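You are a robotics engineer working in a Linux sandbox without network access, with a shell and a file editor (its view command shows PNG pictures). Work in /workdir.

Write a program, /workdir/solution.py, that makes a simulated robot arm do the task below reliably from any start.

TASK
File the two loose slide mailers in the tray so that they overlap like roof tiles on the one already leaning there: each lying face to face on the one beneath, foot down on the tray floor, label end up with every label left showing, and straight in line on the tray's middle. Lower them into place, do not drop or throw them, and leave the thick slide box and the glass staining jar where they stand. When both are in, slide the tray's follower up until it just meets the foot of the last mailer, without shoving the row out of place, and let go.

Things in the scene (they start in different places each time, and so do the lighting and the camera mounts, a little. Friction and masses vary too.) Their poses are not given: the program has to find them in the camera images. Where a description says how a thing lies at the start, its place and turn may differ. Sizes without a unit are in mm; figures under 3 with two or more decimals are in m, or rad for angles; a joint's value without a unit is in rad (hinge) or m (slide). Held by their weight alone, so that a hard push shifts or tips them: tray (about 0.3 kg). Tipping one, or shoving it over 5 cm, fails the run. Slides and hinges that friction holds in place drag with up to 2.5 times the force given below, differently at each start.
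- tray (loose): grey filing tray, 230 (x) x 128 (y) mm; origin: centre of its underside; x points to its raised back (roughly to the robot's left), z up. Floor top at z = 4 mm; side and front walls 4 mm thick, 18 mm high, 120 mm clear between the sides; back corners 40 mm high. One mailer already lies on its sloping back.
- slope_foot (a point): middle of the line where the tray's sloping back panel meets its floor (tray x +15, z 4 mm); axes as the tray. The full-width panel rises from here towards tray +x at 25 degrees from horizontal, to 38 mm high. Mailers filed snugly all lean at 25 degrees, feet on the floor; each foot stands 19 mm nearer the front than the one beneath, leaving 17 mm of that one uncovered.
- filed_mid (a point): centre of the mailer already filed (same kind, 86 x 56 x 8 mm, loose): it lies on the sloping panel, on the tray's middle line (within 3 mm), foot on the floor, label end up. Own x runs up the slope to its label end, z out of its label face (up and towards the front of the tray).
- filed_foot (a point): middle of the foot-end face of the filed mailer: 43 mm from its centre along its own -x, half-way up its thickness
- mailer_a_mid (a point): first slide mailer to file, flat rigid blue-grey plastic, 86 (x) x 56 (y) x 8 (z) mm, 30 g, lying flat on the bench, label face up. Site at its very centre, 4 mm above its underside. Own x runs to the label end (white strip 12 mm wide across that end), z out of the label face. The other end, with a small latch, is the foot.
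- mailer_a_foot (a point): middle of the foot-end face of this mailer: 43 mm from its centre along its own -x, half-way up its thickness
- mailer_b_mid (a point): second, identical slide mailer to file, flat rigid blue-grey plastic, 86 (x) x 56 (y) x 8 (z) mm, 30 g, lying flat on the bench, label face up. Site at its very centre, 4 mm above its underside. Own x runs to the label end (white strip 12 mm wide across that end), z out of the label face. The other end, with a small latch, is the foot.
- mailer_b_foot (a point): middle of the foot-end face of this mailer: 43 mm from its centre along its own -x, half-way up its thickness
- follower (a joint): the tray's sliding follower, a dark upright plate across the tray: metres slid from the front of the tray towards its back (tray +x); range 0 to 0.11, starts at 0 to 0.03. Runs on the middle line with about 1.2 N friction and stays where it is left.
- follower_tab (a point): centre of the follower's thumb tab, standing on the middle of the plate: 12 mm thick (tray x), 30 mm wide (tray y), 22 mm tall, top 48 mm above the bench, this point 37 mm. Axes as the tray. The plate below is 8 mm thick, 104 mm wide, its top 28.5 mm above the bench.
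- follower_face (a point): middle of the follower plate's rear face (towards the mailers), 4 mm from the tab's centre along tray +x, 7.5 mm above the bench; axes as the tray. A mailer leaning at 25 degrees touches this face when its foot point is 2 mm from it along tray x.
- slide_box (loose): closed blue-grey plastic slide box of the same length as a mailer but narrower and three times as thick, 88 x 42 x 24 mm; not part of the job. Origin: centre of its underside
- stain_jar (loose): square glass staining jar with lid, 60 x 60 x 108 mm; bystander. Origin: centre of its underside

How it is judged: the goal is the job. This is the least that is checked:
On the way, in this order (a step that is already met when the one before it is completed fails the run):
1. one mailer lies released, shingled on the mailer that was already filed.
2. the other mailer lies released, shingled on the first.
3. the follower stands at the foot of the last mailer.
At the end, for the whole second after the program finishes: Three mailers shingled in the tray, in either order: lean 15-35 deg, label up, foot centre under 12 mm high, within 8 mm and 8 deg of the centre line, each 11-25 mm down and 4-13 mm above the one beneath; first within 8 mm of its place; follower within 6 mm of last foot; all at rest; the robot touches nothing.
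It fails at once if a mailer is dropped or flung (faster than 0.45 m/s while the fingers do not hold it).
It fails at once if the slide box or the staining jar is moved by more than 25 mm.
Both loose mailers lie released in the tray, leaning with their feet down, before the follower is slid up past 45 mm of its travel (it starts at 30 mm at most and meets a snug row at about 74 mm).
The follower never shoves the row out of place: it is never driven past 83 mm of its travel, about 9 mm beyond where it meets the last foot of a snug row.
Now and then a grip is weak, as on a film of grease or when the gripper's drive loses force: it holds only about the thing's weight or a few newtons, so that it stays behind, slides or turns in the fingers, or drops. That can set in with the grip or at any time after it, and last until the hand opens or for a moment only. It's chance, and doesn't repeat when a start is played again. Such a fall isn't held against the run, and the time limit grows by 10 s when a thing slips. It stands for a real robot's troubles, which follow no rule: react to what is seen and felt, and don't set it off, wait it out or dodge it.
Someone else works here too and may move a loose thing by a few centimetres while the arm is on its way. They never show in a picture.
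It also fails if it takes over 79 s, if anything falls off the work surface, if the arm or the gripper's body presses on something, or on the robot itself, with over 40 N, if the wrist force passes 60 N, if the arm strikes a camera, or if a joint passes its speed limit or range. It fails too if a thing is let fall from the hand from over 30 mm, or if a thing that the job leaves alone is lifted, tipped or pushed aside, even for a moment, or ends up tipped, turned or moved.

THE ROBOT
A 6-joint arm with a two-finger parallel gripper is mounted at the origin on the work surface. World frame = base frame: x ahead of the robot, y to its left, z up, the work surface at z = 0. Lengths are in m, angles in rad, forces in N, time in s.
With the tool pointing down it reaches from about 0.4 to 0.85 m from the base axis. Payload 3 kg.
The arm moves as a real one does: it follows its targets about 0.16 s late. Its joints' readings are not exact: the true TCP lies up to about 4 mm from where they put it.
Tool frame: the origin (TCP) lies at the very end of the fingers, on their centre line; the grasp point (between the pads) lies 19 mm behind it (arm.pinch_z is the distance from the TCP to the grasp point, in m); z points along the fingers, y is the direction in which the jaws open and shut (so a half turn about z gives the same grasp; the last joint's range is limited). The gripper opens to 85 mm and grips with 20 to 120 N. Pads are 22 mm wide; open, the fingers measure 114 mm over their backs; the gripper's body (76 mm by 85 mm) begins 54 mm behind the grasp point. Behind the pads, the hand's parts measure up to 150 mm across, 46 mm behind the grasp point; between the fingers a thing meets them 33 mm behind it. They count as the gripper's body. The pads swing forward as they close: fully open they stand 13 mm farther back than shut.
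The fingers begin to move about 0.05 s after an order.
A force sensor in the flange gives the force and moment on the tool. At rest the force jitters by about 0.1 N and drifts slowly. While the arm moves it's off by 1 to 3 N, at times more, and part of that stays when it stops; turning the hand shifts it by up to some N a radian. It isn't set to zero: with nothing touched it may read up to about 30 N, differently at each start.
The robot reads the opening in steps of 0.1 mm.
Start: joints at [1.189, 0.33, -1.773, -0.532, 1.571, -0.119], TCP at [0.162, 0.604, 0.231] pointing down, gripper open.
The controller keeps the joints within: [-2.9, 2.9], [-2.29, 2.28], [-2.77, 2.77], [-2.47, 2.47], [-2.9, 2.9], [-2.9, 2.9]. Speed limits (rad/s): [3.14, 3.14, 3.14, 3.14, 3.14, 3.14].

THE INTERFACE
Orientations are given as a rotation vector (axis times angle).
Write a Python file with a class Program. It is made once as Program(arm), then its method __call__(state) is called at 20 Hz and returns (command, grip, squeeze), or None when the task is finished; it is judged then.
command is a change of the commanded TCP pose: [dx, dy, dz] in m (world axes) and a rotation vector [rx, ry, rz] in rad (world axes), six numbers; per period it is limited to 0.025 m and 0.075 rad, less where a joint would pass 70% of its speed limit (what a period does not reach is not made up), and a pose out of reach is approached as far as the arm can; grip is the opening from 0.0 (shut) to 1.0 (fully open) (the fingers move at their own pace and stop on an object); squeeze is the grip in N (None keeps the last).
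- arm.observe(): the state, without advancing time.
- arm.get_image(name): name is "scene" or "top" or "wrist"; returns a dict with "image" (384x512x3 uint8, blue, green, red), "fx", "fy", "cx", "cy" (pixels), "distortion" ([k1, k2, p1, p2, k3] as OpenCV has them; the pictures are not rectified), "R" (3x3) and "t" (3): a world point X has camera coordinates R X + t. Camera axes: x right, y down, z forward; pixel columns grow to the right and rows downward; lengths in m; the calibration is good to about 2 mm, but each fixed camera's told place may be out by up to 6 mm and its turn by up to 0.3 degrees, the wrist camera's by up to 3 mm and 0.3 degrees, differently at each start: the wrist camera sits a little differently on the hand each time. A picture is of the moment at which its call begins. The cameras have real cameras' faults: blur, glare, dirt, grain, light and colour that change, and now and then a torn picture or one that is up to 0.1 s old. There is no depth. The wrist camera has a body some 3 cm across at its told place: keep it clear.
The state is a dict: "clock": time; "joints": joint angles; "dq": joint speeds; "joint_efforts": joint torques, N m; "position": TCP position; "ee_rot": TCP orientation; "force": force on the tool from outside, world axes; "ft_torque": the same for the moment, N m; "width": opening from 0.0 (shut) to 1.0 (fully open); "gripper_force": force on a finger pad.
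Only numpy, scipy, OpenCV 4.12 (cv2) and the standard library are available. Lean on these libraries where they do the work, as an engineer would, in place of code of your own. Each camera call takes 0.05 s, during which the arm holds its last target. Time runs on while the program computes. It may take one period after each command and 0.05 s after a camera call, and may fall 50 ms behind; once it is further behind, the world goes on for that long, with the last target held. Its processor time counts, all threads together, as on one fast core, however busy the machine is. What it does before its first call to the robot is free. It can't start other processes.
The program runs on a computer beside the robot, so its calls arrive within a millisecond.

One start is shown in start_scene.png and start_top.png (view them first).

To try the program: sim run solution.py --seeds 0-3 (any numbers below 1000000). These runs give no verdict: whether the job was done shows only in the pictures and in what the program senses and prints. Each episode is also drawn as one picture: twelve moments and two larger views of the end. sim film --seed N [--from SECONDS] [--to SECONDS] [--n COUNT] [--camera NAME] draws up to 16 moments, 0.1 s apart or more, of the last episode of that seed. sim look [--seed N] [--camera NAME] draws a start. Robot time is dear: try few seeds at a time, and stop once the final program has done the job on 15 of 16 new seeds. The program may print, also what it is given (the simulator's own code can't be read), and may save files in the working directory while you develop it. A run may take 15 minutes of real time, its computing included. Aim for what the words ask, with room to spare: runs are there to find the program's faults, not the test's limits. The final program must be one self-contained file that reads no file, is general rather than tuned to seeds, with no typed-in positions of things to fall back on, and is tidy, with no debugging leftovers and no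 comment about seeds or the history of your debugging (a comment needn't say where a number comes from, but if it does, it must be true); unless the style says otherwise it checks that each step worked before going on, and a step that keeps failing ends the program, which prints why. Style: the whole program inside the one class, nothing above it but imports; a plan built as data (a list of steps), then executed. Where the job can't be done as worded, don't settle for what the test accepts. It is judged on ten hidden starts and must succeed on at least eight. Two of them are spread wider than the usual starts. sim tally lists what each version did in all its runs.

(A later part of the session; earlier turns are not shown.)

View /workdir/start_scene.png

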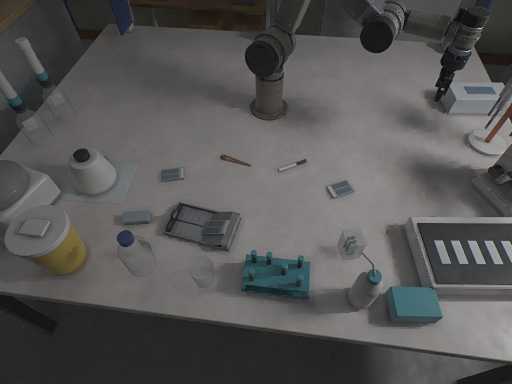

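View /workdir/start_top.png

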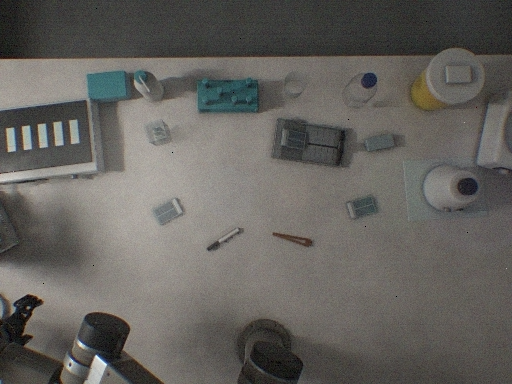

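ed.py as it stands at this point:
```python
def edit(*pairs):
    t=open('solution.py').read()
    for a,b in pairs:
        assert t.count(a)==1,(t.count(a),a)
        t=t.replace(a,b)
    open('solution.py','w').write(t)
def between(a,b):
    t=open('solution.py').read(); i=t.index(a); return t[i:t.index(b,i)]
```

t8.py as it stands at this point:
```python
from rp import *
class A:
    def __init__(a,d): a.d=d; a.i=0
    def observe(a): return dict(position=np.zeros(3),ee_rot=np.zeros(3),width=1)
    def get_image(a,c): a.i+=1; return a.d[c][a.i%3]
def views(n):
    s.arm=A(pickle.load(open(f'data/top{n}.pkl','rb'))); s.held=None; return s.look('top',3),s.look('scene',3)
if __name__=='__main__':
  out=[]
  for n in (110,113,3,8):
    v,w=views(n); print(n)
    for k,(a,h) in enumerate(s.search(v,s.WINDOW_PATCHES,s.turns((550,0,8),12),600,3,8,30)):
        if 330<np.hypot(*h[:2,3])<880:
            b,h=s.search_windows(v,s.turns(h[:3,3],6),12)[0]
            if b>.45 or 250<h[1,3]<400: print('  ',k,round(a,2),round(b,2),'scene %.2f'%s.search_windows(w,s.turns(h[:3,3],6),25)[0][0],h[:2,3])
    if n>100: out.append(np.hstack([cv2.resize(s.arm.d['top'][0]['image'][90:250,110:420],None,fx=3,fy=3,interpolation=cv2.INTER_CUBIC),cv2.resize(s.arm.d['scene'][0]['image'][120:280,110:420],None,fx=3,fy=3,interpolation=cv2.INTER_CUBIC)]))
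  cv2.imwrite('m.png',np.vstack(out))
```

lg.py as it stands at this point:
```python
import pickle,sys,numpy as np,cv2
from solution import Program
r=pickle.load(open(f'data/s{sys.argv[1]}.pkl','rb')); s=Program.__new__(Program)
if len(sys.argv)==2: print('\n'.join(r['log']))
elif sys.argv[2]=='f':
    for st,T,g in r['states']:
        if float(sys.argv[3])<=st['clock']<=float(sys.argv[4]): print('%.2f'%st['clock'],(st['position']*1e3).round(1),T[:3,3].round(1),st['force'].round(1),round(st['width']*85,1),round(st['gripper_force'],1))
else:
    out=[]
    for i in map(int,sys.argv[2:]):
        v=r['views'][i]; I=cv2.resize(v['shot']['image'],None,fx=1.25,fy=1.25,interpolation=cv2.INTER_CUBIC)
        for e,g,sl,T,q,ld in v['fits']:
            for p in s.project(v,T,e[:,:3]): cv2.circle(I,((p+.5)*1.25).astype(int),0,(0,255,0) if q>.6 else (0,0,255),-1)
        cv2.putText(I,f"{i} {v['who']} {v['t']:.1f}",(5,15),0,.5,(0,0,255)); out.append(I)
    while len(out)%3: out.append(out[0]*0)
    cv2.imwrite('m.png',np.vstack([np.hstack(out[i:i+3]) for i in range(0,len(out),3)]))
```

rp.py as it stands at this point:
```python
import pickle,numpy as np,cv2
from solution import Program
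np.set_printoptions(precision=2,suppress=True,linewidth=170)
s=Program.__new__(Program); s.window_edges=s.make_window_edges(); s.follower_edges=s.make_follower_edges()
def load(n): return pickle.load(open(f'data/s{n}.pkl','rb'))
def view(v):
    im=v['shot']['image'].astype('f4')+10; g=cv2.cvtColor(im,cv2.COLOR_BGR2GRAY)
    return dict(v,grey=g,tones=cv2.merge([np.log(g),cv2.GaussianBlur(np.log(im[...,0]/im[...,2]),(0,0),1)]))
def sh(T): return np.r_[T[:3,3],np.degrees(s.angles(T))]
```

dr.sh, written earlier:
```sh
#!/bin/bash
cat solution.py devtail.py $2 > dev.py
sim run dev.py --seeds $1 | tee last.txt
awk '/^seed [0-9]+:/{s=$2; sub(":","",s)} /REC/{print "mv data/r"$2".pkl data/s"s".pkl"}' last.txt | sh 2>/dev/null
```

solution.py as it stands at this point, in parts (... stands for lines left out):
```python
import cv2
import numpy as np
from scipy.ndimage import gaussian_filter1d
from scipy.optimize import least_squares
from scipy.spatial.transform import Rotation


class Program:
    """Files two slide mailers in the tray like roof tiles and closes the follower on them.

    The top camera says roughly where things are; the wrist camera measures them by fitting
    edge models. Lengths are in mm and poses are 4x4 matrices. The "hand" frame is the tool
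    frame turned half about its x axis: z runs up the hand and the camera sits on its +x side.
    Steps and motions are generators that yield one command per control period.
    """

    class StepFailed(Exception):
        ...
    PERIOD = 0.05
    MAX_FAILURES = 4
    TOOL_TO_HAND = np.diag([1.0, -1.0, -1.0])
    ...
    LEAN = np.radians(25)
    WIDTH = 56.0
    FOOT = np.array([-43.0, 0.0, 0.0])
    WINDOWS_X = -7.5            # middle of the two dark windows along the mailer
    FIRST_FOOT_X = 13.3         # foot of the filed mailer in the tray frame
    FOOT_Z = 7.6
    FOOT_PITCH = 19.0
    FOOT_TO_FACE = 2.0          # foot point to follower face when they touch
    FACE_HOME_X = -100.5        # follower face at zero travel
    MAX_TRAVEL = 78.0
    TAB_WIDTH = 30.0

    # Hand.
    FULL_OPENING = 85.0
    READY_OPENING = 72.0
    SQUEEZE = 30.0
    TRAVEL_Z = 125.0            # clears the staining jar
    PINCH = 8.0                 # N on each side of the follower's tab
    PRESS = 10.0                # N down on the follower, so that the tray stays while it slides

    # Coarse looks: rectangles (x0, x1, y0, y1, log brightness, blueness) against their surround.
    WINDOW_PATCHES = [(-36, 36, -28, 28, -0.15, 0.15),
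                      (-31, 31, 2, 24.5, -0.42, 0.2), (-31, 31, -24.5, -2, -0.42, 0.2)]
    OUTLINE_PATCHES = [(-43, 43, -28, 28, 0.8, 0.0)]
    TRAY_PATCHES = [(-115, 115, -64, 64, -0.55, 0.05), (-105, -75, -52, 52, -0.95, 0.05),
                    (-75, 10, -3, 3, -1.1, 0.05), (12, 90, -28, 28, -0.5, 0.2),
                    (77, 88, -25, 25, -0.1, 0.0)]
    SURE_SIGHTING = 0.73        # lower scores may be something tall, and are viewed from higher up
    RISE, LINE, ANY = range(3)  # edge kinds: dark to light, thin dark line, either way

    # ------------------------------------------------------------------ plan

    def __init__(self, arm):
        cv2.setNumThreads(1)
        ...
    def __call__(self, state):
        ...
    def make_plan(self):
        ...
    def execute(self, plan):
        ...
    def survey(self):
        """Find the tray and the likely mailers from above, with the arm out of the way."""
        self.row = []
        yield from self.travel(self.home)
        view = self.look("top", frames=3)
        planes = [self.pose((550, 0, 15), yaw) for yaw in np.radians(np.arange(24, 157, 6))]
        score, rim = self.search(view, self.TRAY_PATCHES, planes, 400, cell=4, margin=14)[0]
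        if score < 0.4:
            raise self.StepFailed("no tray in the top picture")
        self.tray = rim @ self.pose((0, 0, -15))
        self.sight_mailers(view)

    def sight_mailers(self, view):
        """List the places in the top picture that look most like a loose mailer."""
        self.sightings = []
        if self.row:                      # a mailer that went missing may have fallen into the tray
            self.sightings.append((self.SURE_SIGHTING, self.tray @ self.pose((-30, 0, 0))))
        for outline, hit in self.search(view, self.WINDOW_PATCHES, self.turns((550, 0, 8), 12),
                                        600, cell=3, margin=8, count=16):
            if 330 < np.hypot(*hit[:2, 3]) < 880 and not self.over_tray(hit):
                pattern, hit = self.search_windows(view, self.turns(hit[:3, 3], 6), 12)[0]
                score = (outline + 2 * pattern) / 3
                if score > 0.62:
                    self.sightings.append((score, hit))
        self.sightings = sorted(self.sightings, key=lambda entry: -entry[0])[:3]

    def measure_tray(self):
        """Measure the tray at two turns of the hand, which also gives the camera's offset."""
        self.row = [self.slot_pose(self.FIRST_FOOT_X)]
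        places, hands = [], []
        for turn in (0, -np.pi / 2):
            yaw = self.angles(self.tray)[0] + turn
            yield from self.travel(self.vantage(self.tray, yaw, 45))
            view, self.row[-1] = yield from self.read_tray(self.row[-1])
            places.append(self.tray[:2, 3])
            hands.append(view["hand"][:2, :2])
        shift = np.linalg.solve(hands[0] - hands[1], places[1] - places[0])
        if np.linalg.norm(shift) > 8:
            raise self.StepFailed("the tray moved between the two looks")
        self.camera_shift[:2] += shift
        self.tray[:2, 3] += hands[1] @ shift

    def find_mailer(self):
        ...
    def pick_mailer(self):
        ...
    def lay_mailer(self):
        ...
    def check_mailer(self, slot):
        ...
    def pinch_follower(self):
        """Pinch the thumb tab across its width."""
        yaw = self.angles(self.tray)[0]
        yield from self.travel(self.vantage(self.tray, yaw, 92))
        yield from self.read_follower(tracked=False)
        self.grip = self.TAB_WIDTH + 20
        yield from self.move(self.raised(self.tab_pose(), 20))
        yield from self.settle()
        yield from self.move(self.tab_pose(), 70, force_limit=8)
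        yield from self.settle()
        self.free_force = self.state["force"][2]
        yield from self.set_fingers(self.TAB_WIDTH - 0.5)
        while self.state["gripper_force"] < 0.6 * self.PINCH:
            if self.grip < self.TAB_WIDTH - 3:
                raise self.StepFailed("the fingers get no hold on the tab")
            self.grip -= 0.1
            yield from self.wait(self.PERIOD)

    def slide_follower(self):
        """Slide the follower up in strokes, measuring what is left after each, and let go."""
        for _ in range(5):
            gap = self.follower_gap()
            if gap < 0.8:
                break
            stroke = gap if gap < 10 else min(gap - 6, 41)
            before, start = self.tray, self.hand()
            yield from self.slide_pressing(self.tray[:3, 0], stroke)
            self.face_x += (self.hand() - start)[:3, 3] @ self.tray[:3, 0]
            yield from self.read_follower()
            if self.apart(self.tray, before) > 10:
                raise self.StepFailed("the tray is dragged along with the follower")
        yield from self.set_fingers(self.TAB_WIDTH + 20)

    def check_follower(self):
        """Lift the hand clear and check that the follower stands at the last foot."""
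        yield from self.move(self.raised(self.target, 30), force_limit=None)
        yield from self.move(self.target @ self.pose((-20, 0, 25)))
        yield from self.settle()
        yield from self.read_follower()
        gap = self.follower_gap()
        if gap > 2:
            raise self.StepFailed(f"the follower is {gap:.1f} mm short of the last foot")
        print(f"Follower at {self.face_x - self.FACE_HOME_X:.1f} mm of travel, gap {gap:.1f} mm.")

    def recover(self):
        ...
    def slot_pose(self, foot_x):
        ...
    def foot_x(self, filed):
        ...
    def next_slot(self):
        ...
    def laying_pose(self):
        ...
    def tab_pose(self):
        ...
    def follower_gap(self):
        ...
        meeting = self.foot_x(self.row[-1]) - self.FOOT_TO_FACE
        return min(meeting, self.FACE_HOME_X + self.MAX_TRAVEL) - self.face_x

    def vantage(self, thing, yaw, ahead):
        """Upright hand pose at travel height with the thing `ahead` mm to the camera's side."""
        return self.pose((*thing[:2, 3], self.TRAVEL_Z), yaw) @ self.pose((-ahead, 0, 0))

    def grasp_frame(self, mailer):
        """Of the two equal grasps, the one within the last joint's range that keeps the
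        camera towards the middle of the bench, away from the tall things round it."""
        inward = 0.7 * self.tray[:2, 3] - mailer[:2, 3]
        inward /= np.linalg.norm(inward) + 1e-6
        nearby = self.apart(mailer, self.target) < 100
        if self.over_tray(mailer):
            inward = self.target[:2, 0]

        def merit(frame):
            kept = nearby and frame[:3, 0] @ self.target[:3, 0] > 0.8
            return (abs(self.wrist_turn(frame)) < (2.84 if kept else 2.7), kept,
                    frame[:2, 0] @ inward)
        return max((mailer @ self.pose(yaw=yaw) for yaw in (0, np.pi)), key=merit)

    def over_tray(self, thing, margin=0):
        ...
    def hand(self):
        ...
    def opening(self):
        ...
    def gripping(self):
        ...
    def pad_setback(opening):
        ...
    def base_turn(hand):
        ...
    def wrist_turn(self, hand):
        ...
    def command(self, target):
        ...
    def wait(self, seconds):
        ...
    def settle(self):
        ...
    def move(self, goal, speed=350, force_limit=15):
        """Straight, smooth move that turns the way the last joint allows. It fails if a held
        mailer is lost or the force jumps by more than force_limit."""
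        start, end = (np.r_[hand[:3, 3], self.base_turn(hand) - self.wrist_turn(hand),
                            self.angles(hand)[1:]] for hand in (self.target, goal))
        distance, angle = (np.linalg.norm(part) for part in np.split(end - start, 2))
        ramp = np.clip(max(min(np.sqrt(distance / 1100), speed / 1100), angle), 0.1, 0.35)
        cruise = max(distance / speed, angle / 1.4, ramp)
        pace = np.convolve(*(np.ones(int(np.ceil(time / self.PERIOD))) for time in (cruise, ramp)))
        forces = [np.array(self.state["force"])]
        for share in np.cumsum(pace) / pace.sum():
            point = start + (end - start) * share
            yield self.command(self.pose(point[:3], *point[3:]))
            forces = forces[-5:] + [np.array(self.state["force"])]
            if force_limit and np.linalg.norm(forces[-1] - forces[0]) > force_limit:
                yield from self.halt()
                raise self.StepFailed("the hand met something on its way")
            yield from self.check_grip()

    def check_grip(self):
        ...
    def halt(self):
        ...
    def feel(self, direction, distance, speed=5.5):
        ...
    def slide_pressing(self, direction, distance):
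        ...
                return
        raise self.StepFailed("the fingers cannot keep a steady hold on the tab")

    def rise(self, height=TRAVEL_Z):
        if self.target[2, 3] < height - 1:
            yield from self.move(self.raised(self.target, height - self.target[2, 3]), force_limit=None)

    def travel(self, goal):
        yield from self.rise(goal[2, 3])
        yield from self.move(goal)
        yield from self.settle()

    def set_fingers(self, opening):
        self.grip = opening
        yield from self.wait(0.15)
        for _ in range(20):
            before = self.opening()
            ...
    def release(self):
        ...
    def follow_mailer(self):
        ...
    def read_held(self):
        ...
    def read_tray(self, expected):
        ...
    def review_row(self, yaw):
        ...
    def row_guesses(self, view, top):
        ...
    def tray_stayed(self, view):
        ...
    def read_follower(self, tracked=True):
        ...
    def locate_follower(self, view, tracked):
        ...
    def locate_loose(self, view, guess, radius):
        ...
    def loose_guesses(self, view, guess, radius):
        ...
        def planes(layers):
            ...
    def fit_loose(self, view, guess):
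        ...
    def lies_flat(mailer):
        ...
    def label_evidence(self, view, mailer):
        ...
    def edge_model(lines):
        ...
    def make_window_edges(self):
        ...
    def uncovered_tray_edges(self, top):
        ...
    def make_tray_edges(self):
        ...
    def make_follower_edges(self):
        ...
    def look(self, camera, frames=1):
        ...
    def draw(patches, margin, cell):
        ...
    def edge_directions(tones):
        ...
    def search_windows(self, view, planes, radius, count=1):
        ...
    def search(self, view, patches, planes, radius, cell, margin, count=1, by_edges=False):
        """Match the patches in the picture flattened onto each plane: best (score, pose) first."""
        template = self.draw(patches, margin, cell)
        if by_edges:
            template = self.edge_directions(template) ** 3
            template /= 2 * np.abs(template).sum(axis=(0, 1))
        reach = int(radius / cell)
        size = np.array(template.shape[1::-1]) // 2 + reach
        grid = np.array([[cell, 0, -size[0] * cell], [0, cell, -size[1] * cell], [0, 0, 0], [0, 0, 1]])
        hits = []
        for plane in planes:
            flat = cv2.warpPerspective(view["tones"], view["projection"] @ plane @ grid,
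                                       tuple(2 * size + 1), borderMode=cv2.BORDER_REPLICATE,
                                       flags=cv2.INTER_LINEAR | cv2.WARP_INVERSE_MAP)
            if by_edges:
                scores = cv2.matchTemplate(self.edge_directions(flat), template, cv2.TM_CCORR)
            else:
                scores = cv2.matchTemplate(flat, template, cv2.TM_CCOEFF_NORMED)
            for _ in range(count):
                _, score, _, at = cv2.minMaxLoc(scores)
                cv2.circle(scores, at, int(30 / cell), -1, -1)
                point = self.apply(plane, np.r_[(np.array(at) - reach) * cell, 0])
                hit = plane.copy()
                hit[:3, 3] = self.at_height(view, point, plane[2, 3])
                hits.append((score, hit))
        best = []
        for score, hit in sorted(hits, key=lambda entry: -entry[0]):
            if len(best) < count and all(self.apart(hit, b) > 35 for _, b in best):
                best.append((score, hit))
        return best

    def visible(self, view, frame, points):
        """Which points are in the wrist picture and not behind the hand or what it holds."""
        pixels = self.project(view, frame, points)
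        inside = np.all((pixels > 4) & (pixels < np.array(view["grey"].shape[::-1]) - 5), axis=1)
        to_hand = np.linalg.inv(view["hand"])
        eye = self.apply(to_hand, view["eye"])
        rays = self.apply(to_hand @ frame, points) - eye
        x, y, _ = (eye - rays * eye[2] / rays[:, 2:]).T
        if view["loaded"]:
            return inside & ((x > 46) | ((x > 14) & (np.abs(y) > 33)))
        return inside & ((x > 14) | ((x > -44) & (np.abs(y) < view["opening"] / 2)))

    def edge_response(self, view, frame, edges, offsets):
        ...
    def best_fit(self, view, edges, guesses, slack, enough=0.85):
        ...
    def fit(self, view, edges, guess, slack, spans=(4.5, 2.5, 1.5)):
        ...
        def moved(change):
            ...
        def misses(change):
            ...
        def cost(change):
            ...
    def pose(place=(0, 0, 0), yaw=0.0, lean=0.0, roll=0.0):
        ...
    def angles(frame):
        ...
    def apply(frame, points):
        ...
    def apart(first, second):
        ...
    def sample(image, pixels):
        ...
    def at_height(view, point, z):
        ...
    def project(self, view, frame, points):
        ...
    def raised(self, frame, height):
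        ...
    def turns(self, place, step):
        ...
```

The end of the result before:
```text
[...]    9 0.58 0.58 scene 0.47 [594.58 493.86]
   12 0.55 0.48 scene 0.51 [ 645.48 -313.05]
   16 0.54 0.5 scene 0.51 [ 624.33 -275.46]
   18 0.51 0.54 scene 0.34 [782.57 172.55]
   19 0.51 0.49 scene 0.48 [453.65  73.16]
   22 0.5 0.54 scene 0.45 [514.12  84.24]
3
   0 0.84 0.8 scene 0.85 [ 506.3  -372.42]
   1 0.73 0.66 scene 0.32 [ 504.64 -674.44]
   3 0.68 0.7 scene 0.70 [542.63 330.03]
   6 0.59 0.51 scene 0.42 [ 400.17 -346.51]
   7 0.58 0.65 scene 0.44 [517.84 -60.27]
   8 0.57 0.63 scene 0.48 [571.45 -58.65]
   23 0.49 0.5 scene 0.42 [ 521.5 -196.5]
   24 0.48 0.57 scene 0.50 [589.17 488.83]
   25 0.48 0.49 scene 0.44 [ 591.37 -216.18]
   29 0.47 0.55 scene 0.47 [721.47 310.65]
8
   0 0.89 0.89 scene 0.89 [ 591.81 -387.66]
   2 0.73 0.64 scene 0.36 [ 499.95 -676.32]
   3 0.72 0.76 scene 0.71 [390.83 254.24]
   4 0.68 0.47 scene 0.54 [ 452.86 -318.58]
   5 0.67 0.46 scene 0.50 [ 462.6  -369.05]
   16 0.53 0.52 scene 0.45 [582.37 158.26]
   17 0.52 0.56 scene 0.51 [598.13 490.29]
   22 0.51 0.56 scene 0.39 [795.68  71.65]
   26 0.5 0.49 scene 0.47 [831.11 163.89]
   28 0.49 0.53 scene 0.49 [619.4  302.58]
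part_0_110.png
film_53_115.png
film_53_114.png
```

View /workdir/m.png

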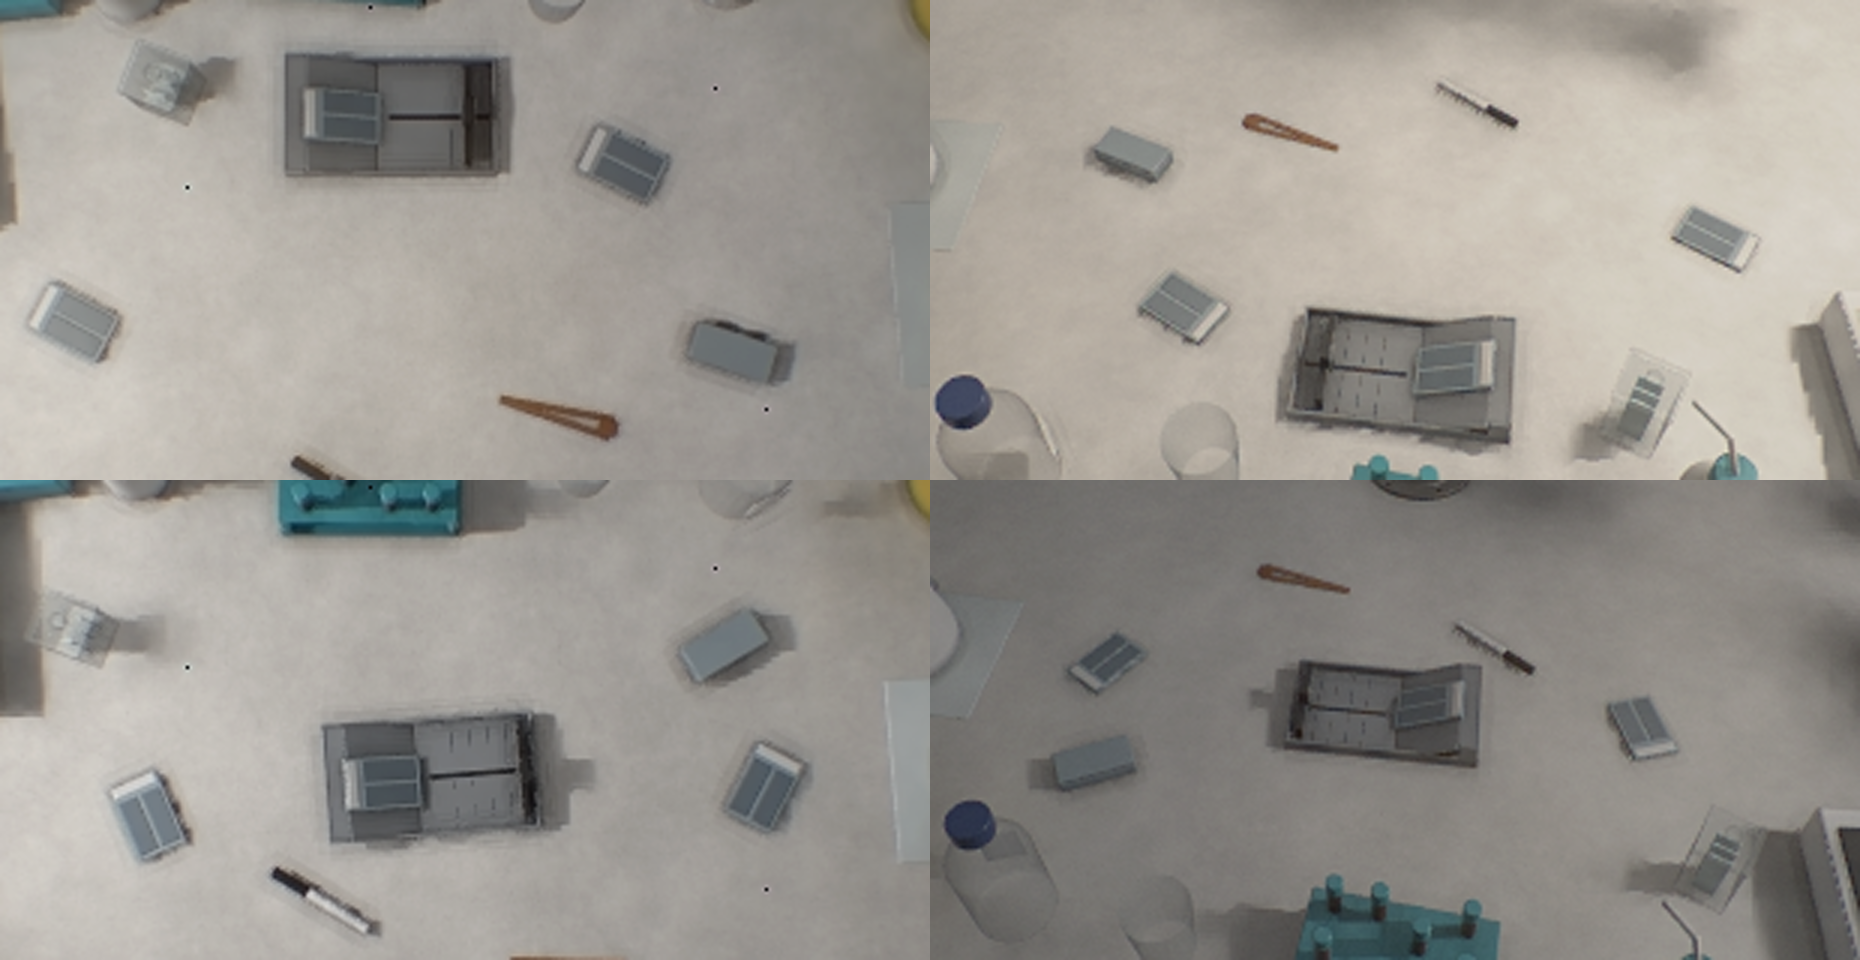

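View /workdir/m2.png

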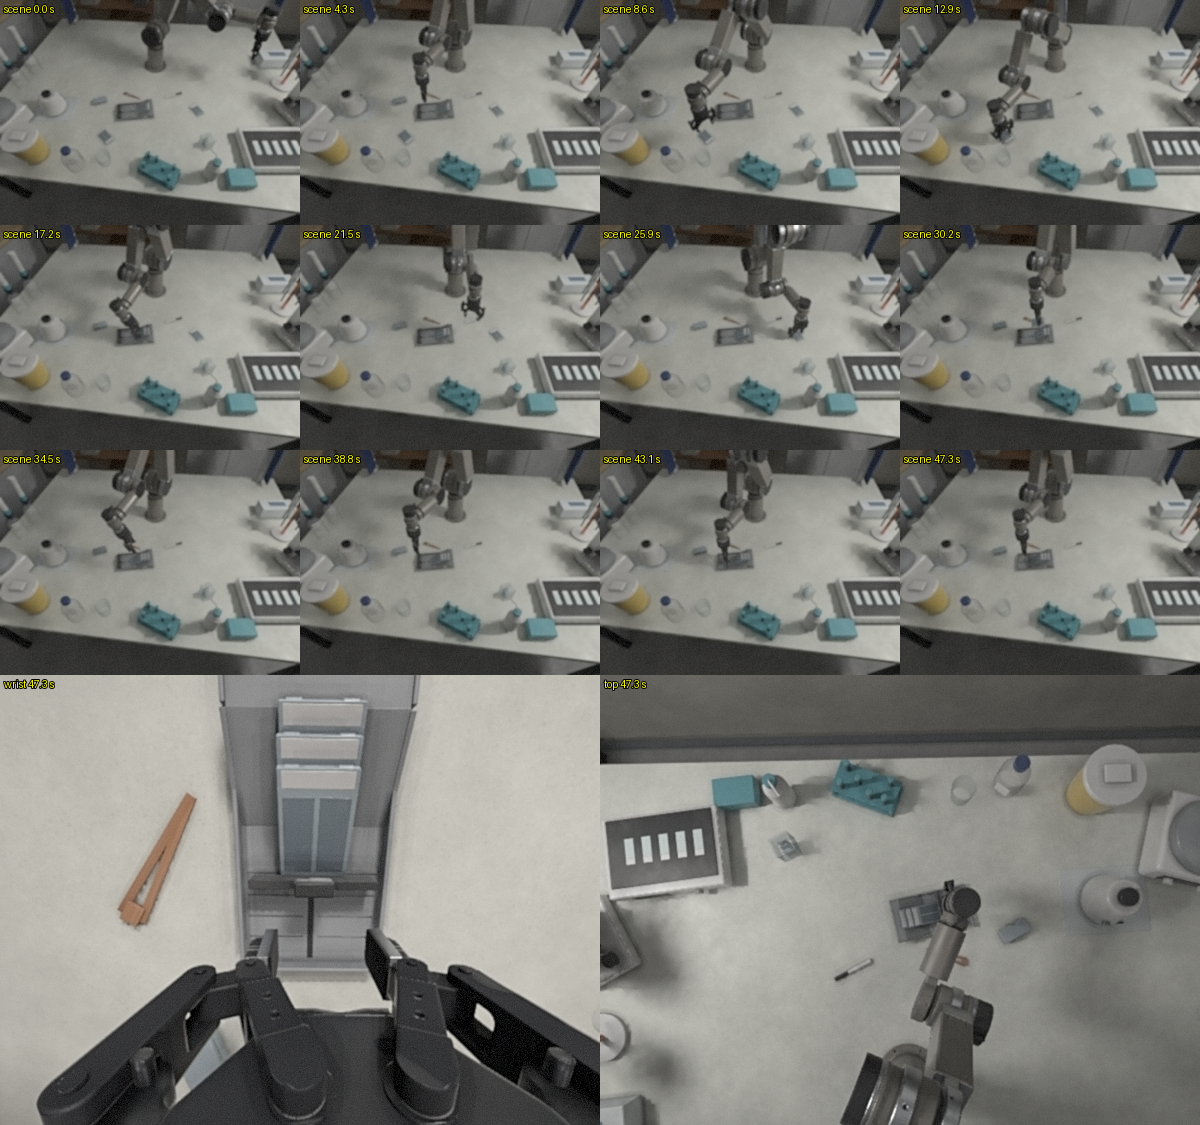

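```bash
cd /workdir; python3 - <<'E'
from ed import *
edit((between('    def sight_mailers(','    def measure_tray'),'''    def sight_mailers(self, top):
        """List the places that look most like a loose mailer to both fixed cameras."""
        scene = self.look("scene", frames=3)
        candidates = []
        if self.row:                      # a mailer that went missing may have fallen into the tray
            candidates.append((self.SURE_SIGHTING, self.tray @ self.pose((-30, 0, 0))))
        for view in (top, scene):
            for outline, hit in self.search(view, self.WINDOW_PATCHES, self.turns((550, 0, 8), 12),
                                            600, cell=3, margin=8, count=16):
                if 330 < np.hypot(*hit[:2, 3]) < self.REACH and not self.over_tray(hit):
                    above, aslant = (self.search_windows(each, self.turns(hit[:3, 3], 6), 25)[0][0]
                                     for each in (top, scene))
                    candidates.append((0.25 * outline + 0.3 * above + 0.45 * aslant, hit))
        self.sightings = self.best_apart(candidates, 3, 55)

'''),
(between('        best = []\n        for score, hit in sorted(hits','    def visible'),'''        return self.best_apart(hits, count, 35)

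    def best_apart(self, hits, count, spacing):
        """The best-scoring (score, pose) hits that lie at least `spacing` from one another."""
        best = []
        for score, hit in sorted(hits, key=lambda entry: -entry[0]):
            if len(best) < count and all(self.apart(hit, other) > spacing for _, other in best):
                best.append((score, hit))
        return best

'''),
("SURE_SIGHTING = 0.73","SURE_SIGHTING = 0.65"),
("    TRAVEL_Z = 125.0 ","    REACH = 850.0               # farther out the elbow straightens and may flip\n    TRAVEL_Z = 125.0 "),
('''by more than force_limit."""
''','''by more than force_limit."""
        if np.hypot(*goal[:2, 3]) > self.REACH:
            raise self.StepFailed("the place is out of reach")
'''),
('''    def travel(self, goal):
''','''    def travel(self, goal):
        """Rise, cross to a viewing pose (drawn in to well within reach), and stand still."""
        goal = goal.copy()
        goal[:2, 3] *= min(1, (self.REACH - 50) / np.hypot(*goal[:2, 3]))
'''),
("The top camera says roughly","The fixed cameras say roughly"),
("and the likely mailers from above, with","and the likely mailers, with"),
)
E
python3 - <<'E'
from t8 import *
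for n in (110,113,3,8):
    v,w=views(n); s.row=[]; s.tray=s.search(v,s.TRAY_PATCHES,[s.pose((550,0,15),y) for y in np.radians(np.arange(24,157,6))],400,4,14)[0][1]
    s.sight_mailers(v); print(n,[(round(a,2),h[:2,3].round().tolist()) for a,h in s.sightings])
E
sim run solution.py --seeds 110 | grep -v drawn;  sim run solution.py --seeds 113 | grep -v drawn
```

View /workdir/pics/part_0_110.png

```text
110 [(0.79, [623.0, -191.0]), (0.71, [480.0, 407.0]), (0.54, [496.0, -675.0])]
113 [(0.88, [467.0, -327.0]), (0.73, [436.0, 332.0]), (0.54, [654.0, 387.0])]
3 [(0.85, [509.0, -368.0]), (0.71, [549.0, 325.0]), (0.53, [712.0, 299.0])]
8 [(0.9, [600.0, -385.0]), (0.73, [405.0, 251.0]), (0.55, [461.0, -326.0])]
seed 110: ran (49.78 s, 1.93 s of it while the program computed)
  peaks (forces smoothed over 0.04 s; joint_speed as a share of its limit): {'wrist_N': 18.38, 'joint_speed': 0.53}
  printed:
    Mailer 1 leaves 16.5 mm uncovered, -0.8 mm and +0.2 deg off the middle line, leaning 26 deg.
    Mailer 2 leaves 17.0 mm uncovered, -0.8 mm and -0.1 deg off the middle line, leaning 26 deg.
    Follower at 74.1 mm of travel, gap 0.6 mm.
    Done: both mailers are filed and the follower is closed.
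1 run
seed 113: ran (72.53 s, 2.03 s of it while the program computed)
  peaks (forces smoothed over 0.04 s; joint_speed as a share of its limit): {'wrist_N': 19.6, 'joint_speed': 0.64}
  printed:
    14.7 s: 'pick mailer 1' failed: the mailer slipped from the fingers
    Mailer 1 leaves 17.0 mm uncovered, -0.6 mm and +0.2 deg off the middle line, leaning 26 deg.
    Mailer 2 leaves 17.7 mm uncovered, -0.9 mm and +0.1 deg off the middle line, leaning 26 deg.
    55.1 s: 'check follower' failed: the follower is 5.9 mm short of the last foot
    60.9 s: 'check follower' failed: the follower is 4.4 mm short of the last foot
    66.0 s: 'check follower' failed: the follower is 4.2 mm short of the last foot
    Follower at 74.0 mm of travel, gap 0.5 mm.
    Done: both mailers are filed and the follower is closed.
1 run
```

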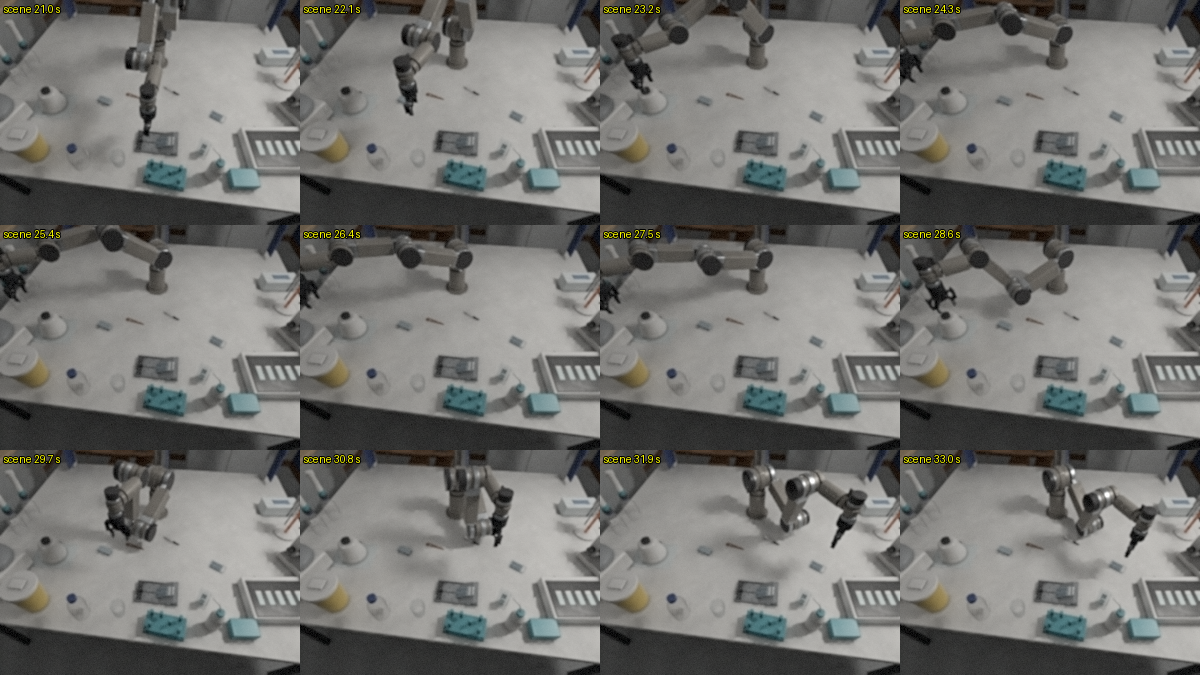

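```bash
cd /workdir; ./dr.sh 113; python3 lg.py 113 | grep -E 'follower|held|feel' | cut -c1-130; python3 - <<'E'
from rp import *
out=[]; r=load(113); L=r['log']
for k,l in enumerate(L):
    if 'expected' in l:
        i=int(L[k-1].split()[1][1:]); w=l.split(); seen=float(w[5]); v=view(r['views'][i]); T=max([f for f in v['fits'] if f[2][0]==3],key=lambda f:f[4])[3]
        c=s.project(v,T,np.array([seen-2,0,20])).astype(int); I=cv2.resize(v['shot']['image'][c[1]-35:c[1]+35,c[0]-78:c[0]+78],None,fx=4,fy=4,interpolation=cv2.INTER_CUBIC); I=cv2.convertScaleAbs(I,alpha=110/I.mean())
        for p in s.project(v,T@s.pose((seen,0,0)),s.follower_edges[:,:3]): cv2.circle(I,((p-c+[78.5,35.5])*4).astype(int),1,(0,0,255),-1)
        cv2.putText(I,f'{i} {seen}',(5,15),0,.5,(0,0,255)); out.append(I)
while len(out)%3: out.append(out[0]*0)
cv2.imwrite('m.png',np.vstack([np.hstack(out[i:i+3]) for i in range(0,len(out),3)]))
E
```

View /workdir/m.png

```text
seed 113: ran (48.63 s, 1.78 s of it while the program computed)
  peaks (forces smoothed over 0.04 s; joint_speed as a share of its limit): {'wrist_N': 20.06, 'joint_speed': 0.64}
  printed:
    Mailer 1 leaves 16.6 mm uncovered, -1.0 mm and +0.2 deg off the middle line, leaning 27 deg.
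    Mailer 2 leaves 16.7 mm uncovered, -1.1 mm and +0.2 deg off the middle line, leaning 26 deg.
    Follower at 74.8 mm of travel, gap 0.1 mm.
    Done: both mailers are filed and the follower is closed.
    REC 004e10d7b7 shift [-2.   0.  -0.8]
seed 113 drawn, picture: /workdir/pics/film_60_113.png
1 run
12.46   feel True went 6.4 [475.1, -332.6, -9.4, -28.1, 0.1, -0.0]
14.11   held [-1.7, -0.6, 6.1, -0.1, -1.2, -0.2] open 54.7 31.723519563674927
17.76   held [-2.2, -0.1, 7.3, -0.2, -1.2, -0.5] open 54.7 31.7343932390213
19.81   feel True went 4.5 [487.1, 68.7, 20.9, 95.0, 26.3, 0.3]
29.52   feel True went 6.2 [449.7, 340.7, -9.4, 24.7, 0.1, 0.0]
31.18   held [-1.6, -0.3, 6.6, -0.1, -0.9, 0.1] open 54.7 31.713438034057617
34.23   held [-2.3, -0.1, 6.4, -0.0, -0.6, -0.1] open 54.7 31.71826958656311
36.38   feel True went 5.1 [488.6, 50.0, 20.7, 95.0, 25.7, -0.0]
38.67 STEP pinch follower
39.48   follower expected -100.5 seen -94.9 gap 69.9 finger -83.1 tray [488.6, 29.4, -0.2, 94.8, -0.0, 0.0]
41.63 STEP slide follower
43.73   follower expected -57.5 seen -58.0 gap 32.7 finger -57.4 tray [488.9, 29.5, -0.7, 95.2, -0.0, 0.0]
45.08   follower expected -31.1 seen -31.5 gap 6.0 finger -30.7 tray [488.7, 29.7, -0.5, 95.1, -0.0, 0.0]
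45.73   follower expected -25.6 seen -25.4 gap -0.2 finger -24.8 tray [488.8, 29.8, -0.6, 95.0, -0.0, 0.0]
46.13 STEP check follower
47.28   follower expected -25.4 seen -25.8 gap 0.1 finger -40.4 tray [488.9, 29.7, -0.4, 95.0, -0.0, 0.0]
```

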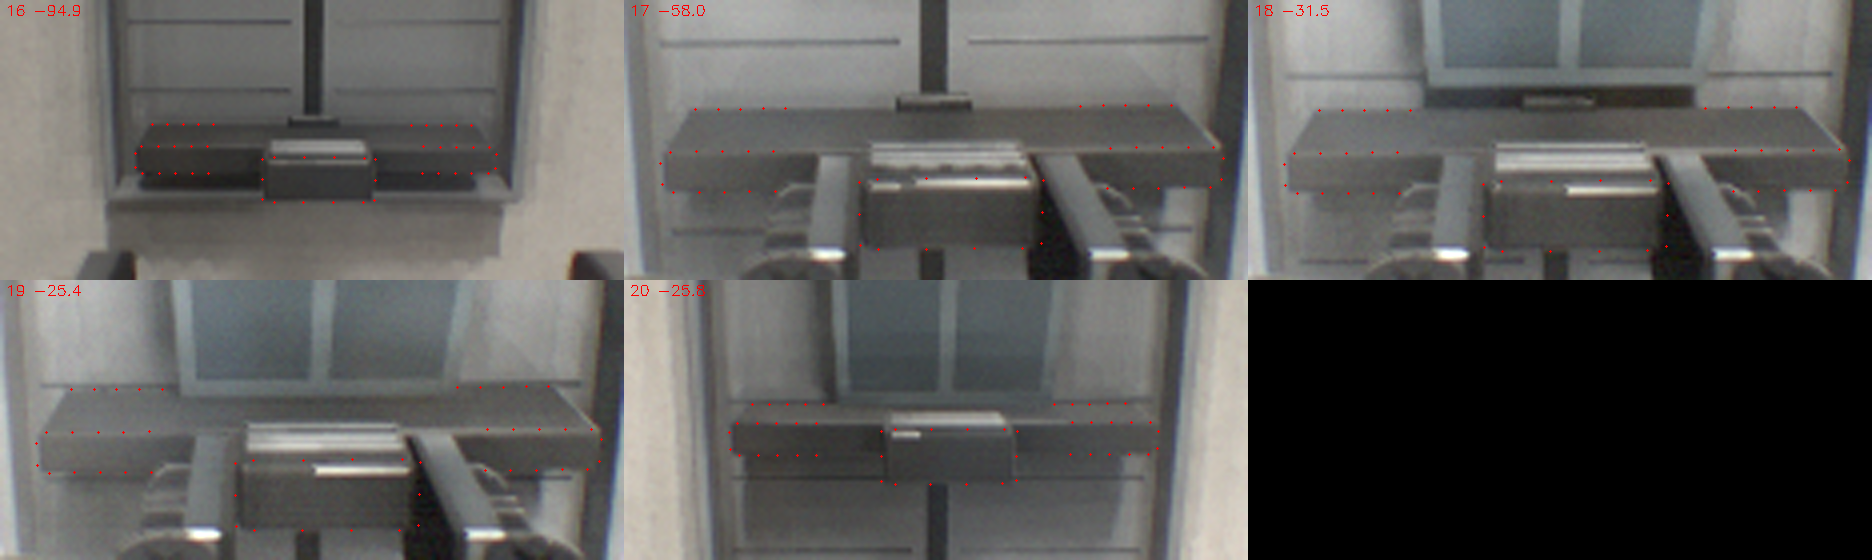

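```bash
cd /workdir; python3 - <<'E'
from ed import *
edit(('''        yield from self.move(self.raised(self.target, 30), force_limit=None)
        yield from self.move(self.target @ self.pose((-20, 0, 25)))
        yield from self.settle()
''','''        yield from self.travel(self.follower_vantage())
'''),
('''        yaw = self.angles(self.tray)[0]
        yield from self.travel(self.vantage(self.tray, yaw, 92))
''','''        yield from self.travel(self.follower_vantage())
'''),
('''    def grasp_frame(''','''    def follower_vantage(self):
        """Hand pose with the camera straight above where the follower meets the row."""
        return self.vantage(self.tray, self.angles(self.tray)[0], 92)

    def grasp_frame('''),
('''dragged along with the follower")
''','''dragged along with the follower")
            if stroke == gap:
                break
'''))
E
sim run solution.py --seeds 200-207 > f1.txt; grep -v -E 'drawn|Done|printed' f1.txt
```

```text
seed 200: ran (48.93 s, 1.62 s of it while the program computed)
  peaks (forces smoothed over 0.04 s; joint_speed as a share of its limit): {'wrist_N': 20.51, 'joint_speed': 0.49}
    Mailer 1 leaves 17.2 mm uncovered, -0.5 mm and -0.1 deg off the middle line, leaning 25 deg.
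    Mailer 2 leaves 17.5 mm uncovered, -0.8 mm and -0.1 deg off the middle line, leaning 25 deg.
    Follower at 73.8 mm of travel, gap 0.3 mm.
seed 201: ran (58.08 s, 1.68 s of it while the program computed)
  peaks (forces smoothed over 0.04 s; joint_speed as a share of its limit): {'wrist_N': 21.69, 'joint_speed': 0.61}
    15.4 s: 'pick mailer 1' failed: the mailer slipped from the fingers
    Mailer 1 leaves 16.7 mm uncovered, -0.8 mm and -0.0 deg off the middle line, leaning 25 deg.
    Mailer 2 leaves 17.5 mm uncovered, -0.8 mm and -0.1 deg off the middle line, leaning 26 deg.
    Follower at 75.2 mm of travel, gap -0.4 mm.
seed 202: ran (49.13 s, 1.88 s of it while the program computed)
  peaks (forces smoothed over 0.04 s; joint_speed as a share of its limit): {'wrist_N': 22.31, 'joint_speed': 0.48}
    Mailer 1 leaves 16.8 mm uncovered, -0.6 mm and -0.1 deg off the middle line, leaning 26 deg.
    Mailer 2 leaves 16.2 mm uncovered, -0.6 mm and -0.2 deg off the middle line, leaning 25 deg.
    Follower at 74.2 mm of travel, gap 1.0 mm.
seed 203: ran (47.62 s, 1.62 s of it while the program computed)
  peaks (forces smoothed over 0.04 s; joint_speed as a share of its limit): {'wrist_N': 16.59, 'joint_speed': 0.56}; upsets: ['mailer_a was moved 23 mm at 22.5 s']
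    Mailer 1 leaves 16.4 mm uncovered, -0.8 mm and +0.3 deg off the middle line, leaning 26 deg.
    Mailer 2 leaves 17.1 mm uncovered, -0.5 mm and -0.3 deg off the middle line, leaning 26 deg.
    Follower at 74.4 mm of travel, gap 1.0 mm.
seed 204: ran (56.72 s, 1.72 s of it while the program computed)
  peaks (forces smoothed over 0.04 s; joint_speed as a share of its limit): {'wrist_N': 25.09, 'joint_speed': 0.49}
    Mailer 1 leaves 17.4 mm uncovered, -1.0 mm and +0.1 deg off the middle line, leaning 26 deg.
    29.8 s: 'pick mailer 2' failed: the mailer slipped from the fingers
    Mailer 2 leaves 16.8 mm uncovered, -0.8 mm and -0.1 deg off the middle line, leaning 26 deg.
    Follower at 73.6 mm of travel, gap 0.2 mm.
seed 205: ran (50.4 s, 1.55 s of it while the program computed)
  peaks (forces smoothed over 0.04 s; joint_speed as a share of its limit): {'wrist_N': 21.17, 'joint_speed': 0.55}; upsets: ['mailer_a was moved 21 mm at 23.7 s']
    Mailer 1 leaves 16.3 mm uncovered, -0.7 mm and +0.3 deg off the middle line, leaning 26 deg.
    Mailer 2 leaves 16.3 mm uncovered, -0.3 mm and -0.2 deg off the middle line, leaning 26 deg.
    Follower at 74.8 mm of travel, gap 0.6 mm.
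seed 206: ran (46.86 s, 1.51 s of it while the program computed)
  peaks (forces smoothed over 0.04 s; joint_speed as a share of its limit): {'wrist_N': 20.23, 'joint_speed': 0.52}; upsets: ['mailer_a was moved 22 mm at 23.3 s']
    Mailer 1 leaves 17.2 mm uncovered, -0.9 mm and -0.2 deg off the middle line, leaning 26 deg.
    Mailer 2 leaves 17.1 mm uncovered, -1.0 mm and +0.1 deg off the middle line, leaning 25 deg.
    Follower at 73.5 mm of travel, gap 0.2 mm.
seed 207: ran (48.76 s, 1.56 s of it while the program computed)
  peaks (forces smoothed over 0.04 s; joint_speed as a share of its limit): {'wrist_N': 18.66, 'joint_speed': 0.55}; upsets: ['mailer_a was moved 16 mm at 5.0 s']
    Mailer 1 leaves 17.8 mm uncovered, -0.6 mm and +0.0 deg off the middle line, leaning 24 deg.
    Mailer 2 leaves 17.9 mm uncovered, -0.4 mm and -0.1 deg off the middle line, leaning 24 deg.
    Follower at 72.8 mm of travel, gap 0.6 mm.
8 run
```

```bash
cd /workdir; sim run solution.py --seeds 208-215 > f2.txt; grep -v -E 'drawn|Done|printed' f2.txt; cat f1.txt f2.txt | grep -c Done; python3 - <<'E'
import re,cv2,numpy as np
F=re.findall(r'seed (\d+) drawn, picture: (\S+)',open('f1.txt').read()+open('f2.txt').read()); a=[]
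for n,f in F:
    c=cv2.resize(cv2.imread(f)[675:920,225:385],None,fx=1.5,fy=1.5); cv2.putText(c,n,(2,15),0,.5,(0,0,255)); a.append(c)
cv2.imwrite('m.png',np.vstack([np.hstack(a[:8]),np.hstack(a[8:])]))
E
sim tally | tail -3; grep -n -i -E 'seed|debug|dbg|open\(' solution.py
```

View /workdir/m.png

```text
seed 208: ran (47.58 s, 1.52 s of it while the program computed)
  peaks (forces smoothed over 0.04 s; joint_speed as a share of its limit): {'wrist_N': 17.93, 'joint_speed': 0.59}
    Mailer 1 leaves 16.5 mm uncovered, -0.3 mm and -0.1 deg off the middle line, leaning 27 deg.
    Mailer 2 leaves 16.8 mm uncovered, -0.8 mm and +0.4 deg off the middle line, leaning 25 deg.
    Follower at 74.2 mm of travel, gap 0.2 mm.
seed 209: ran (44.85 s, 1.7 s of it while the program computed)
  peaks (forces smoothed over 0.04 s; joint_speed as a share of its limit): {'wrist_N': 17.85, 'joint_speed': 0.46}
    Mailer 1 leaves 17.1 mm uncovered, -0.6 mm and +0.0 deg off the middle line, leaning 25 deg.
    Mailer 2 leaves 17.7 mm uncovered, -0.9 mm and -0.2 deg off the middle line, leaning 25 deg.
    Follower at 74.5 mm of travel, gap -0.1 mm.
seed 210: ran (49.82 s, 1.82 s of it while the program computed)
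  peaks (forces smoothed over 0.04 s; joint_speed as a share of its limit): {'wrist_N': 18.19, 'joint_speed': 0.48}; upsets: ['mailer_a was moved 23 mm at 8.5 s']
    Mailer 1 leaves 17.1 mm uncovered, -0.5 mm and -0.1 deg off the middle line, leaning 26 deg.
    Mailer 2 leaves 16.7 mm uncovered, -0.7 mm and +0.1 deg off the middle line, leaning 27 deg.
    Follower at 73.8 mm of travel, gap 0.9 mm.
seed 211: ran (50.53 s, 1.33 s of it while the program computed)
  peaks (forces smoothed over 0.04 s; joint_speed as a share of its limit): {'wrist_N': 25.15, 'joint_speed': 0.48}; upsets: ['mailer_a was moved 22 mm at 8.0 s']
    Mailer 1 leaves 16.3 mm uncovered, -0.4 mm and +0.2 deg off the middle line, leaning 26 deg.
    Mailer 2 leaves 17.3 mm uncovered, +0.2 mm and -0.3 deg off the middle line, leaning 26 deg.
    Follower at 74.8 mm of travel, gap 0.4 mm.
seed 212: ran (52.23 s, 1.48 s of it while the program computed)
  peaks (forces smoothed over 0.04 s; joint_speed as a share of its limit): {'wrist_N': 18.38, 'joint_speed': 0.46}
    Mailer 1 leaves 17.0 mm uncovered, -0.6 mm and +0.1 deg off the middle line, leaning 25 deg.
    Mailer 2 leaves 17.1 mm uncovered, -0.3 mm and +0.1 deg off the middle line, leaning 25 deg.
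    Follower at 74.2 mm of travel, gap 0.1 mm.
seed 213: ran (48.33 s, 1.73 s of it while the program computed)
  peaks (forces smoothed over 0.04 s; joint_speed as a share of its limit): {'wrist_N': 20.48, 'joint_speed': 0.61}
    Mailer 1 leaves 17.2 mm uncovered, -0.7 mm and -0.1 deg off the middle line, leaning 26 deg.
    Mailer 2 leaves 16.5 mm uncovered, -0.2 mm and +0.1 deg off the middle line, leaning 26 deg.
    Follower at 76.4 mm of travel, gap -1.6 mm.
seed 214: ran (45.7 s, 1.75 s of it while the program computed)
  peaks (forces smoothed over 0.04 s; joint_speed as a share of its limit): {'wrist_N': 17.32, 'joint_speed': 0.46}; upsets: ['mailer_a was moved 24 mm at 7.9 s']
    Mailer 1 leaves 16.1 mm uncovered, -0.8 mm and +0.3 deg off the middle line, leaning 26 deg.
    Mailer 2 leaves 16.9 mm uncovered, -0.8 mm and +0.5 deg off the middle line, leaning 26 deg.
    Follower at 75.2 mm of travel, gap 0.3 mm.
seed 215: ran (50.58 s, 1.68 s of it while the program computed)
  peaks (forces smoothed over 0.04 s; joint_speed as a share of its limit): {'wrist_N': 15.6, 'joint_speed': 0.44}; upsets: ['mailer_a was moved 25 mm at 4.7 s']
    Mailer 1 leaves 17.4 mm uncovered, -0.5 mm and -0.1 deg off the middle line, leaning 25 deg.
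    Mailer 2 leaves 17.4 mm uncovered, -0.6 mm and +0.2 deg off the middle line, leaning 25 deg.
    Follower at 73.2 mm of travel, gap 0.6 mm.
8 run
16
version 20, solution.py: 2 runs, on seeds 110,113; peak wrist force 20 N, highest fall 0 mm, largest shift of a thing to be left alone 0 mm
version 21, dev.py: 1 runs, on seeds 113; peak wrist force 20 N, highest fall 0 mm, largest shift of a thing to be left alone 0 mm
version 22, solution.py as it stands: 16 runs, on seeds 200-215; peak wrist force 25 N, highest fall 0 mm, largest shift of a thing to be left alone 0 mm
```

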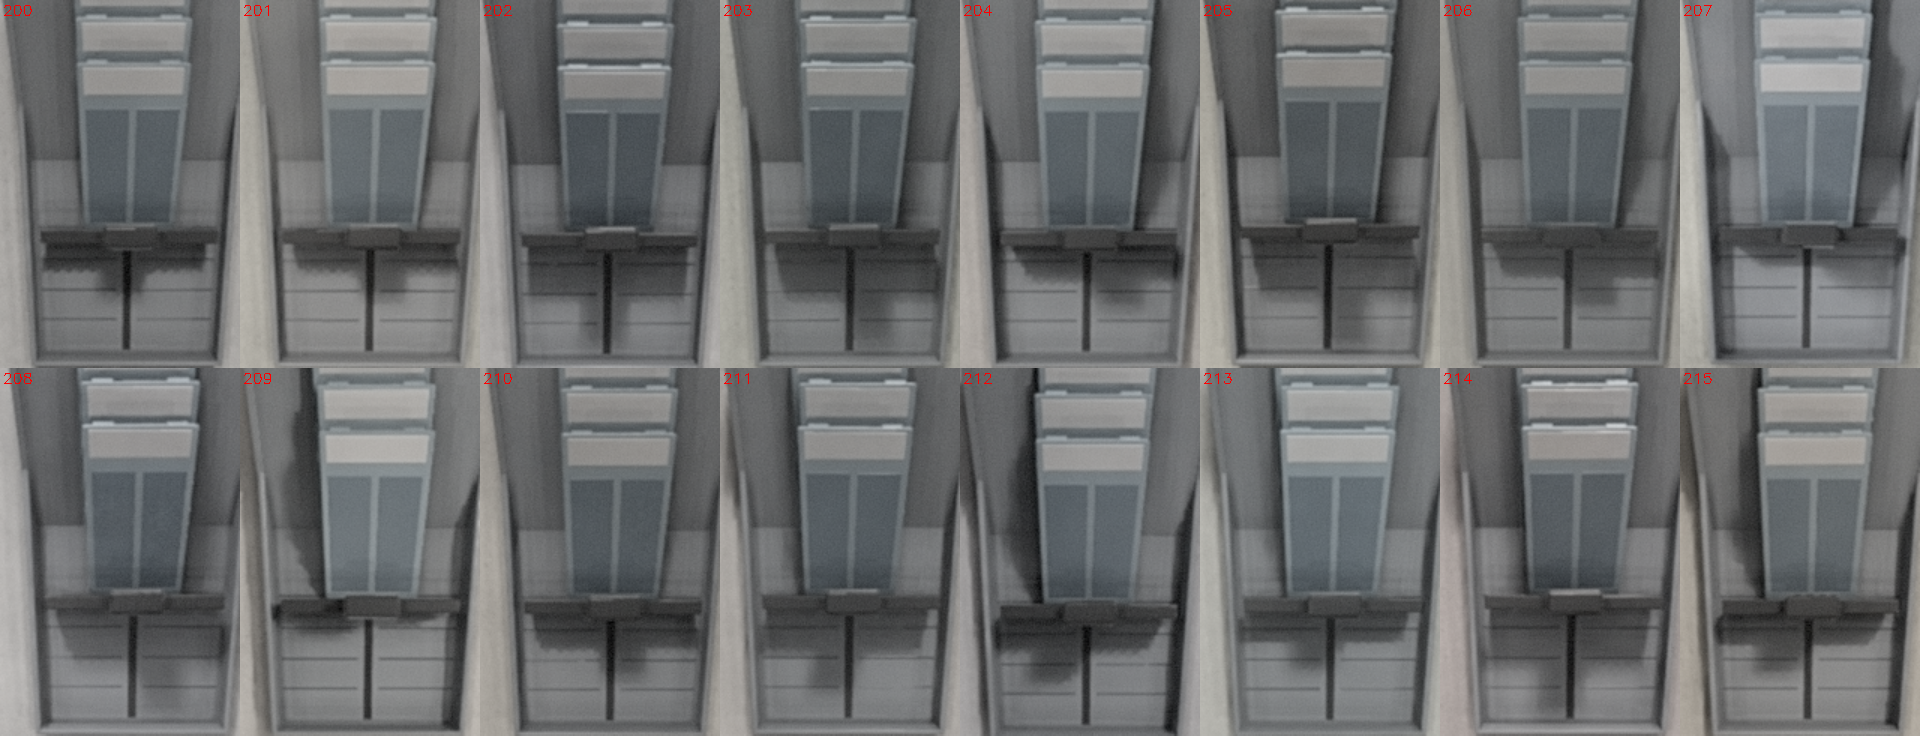

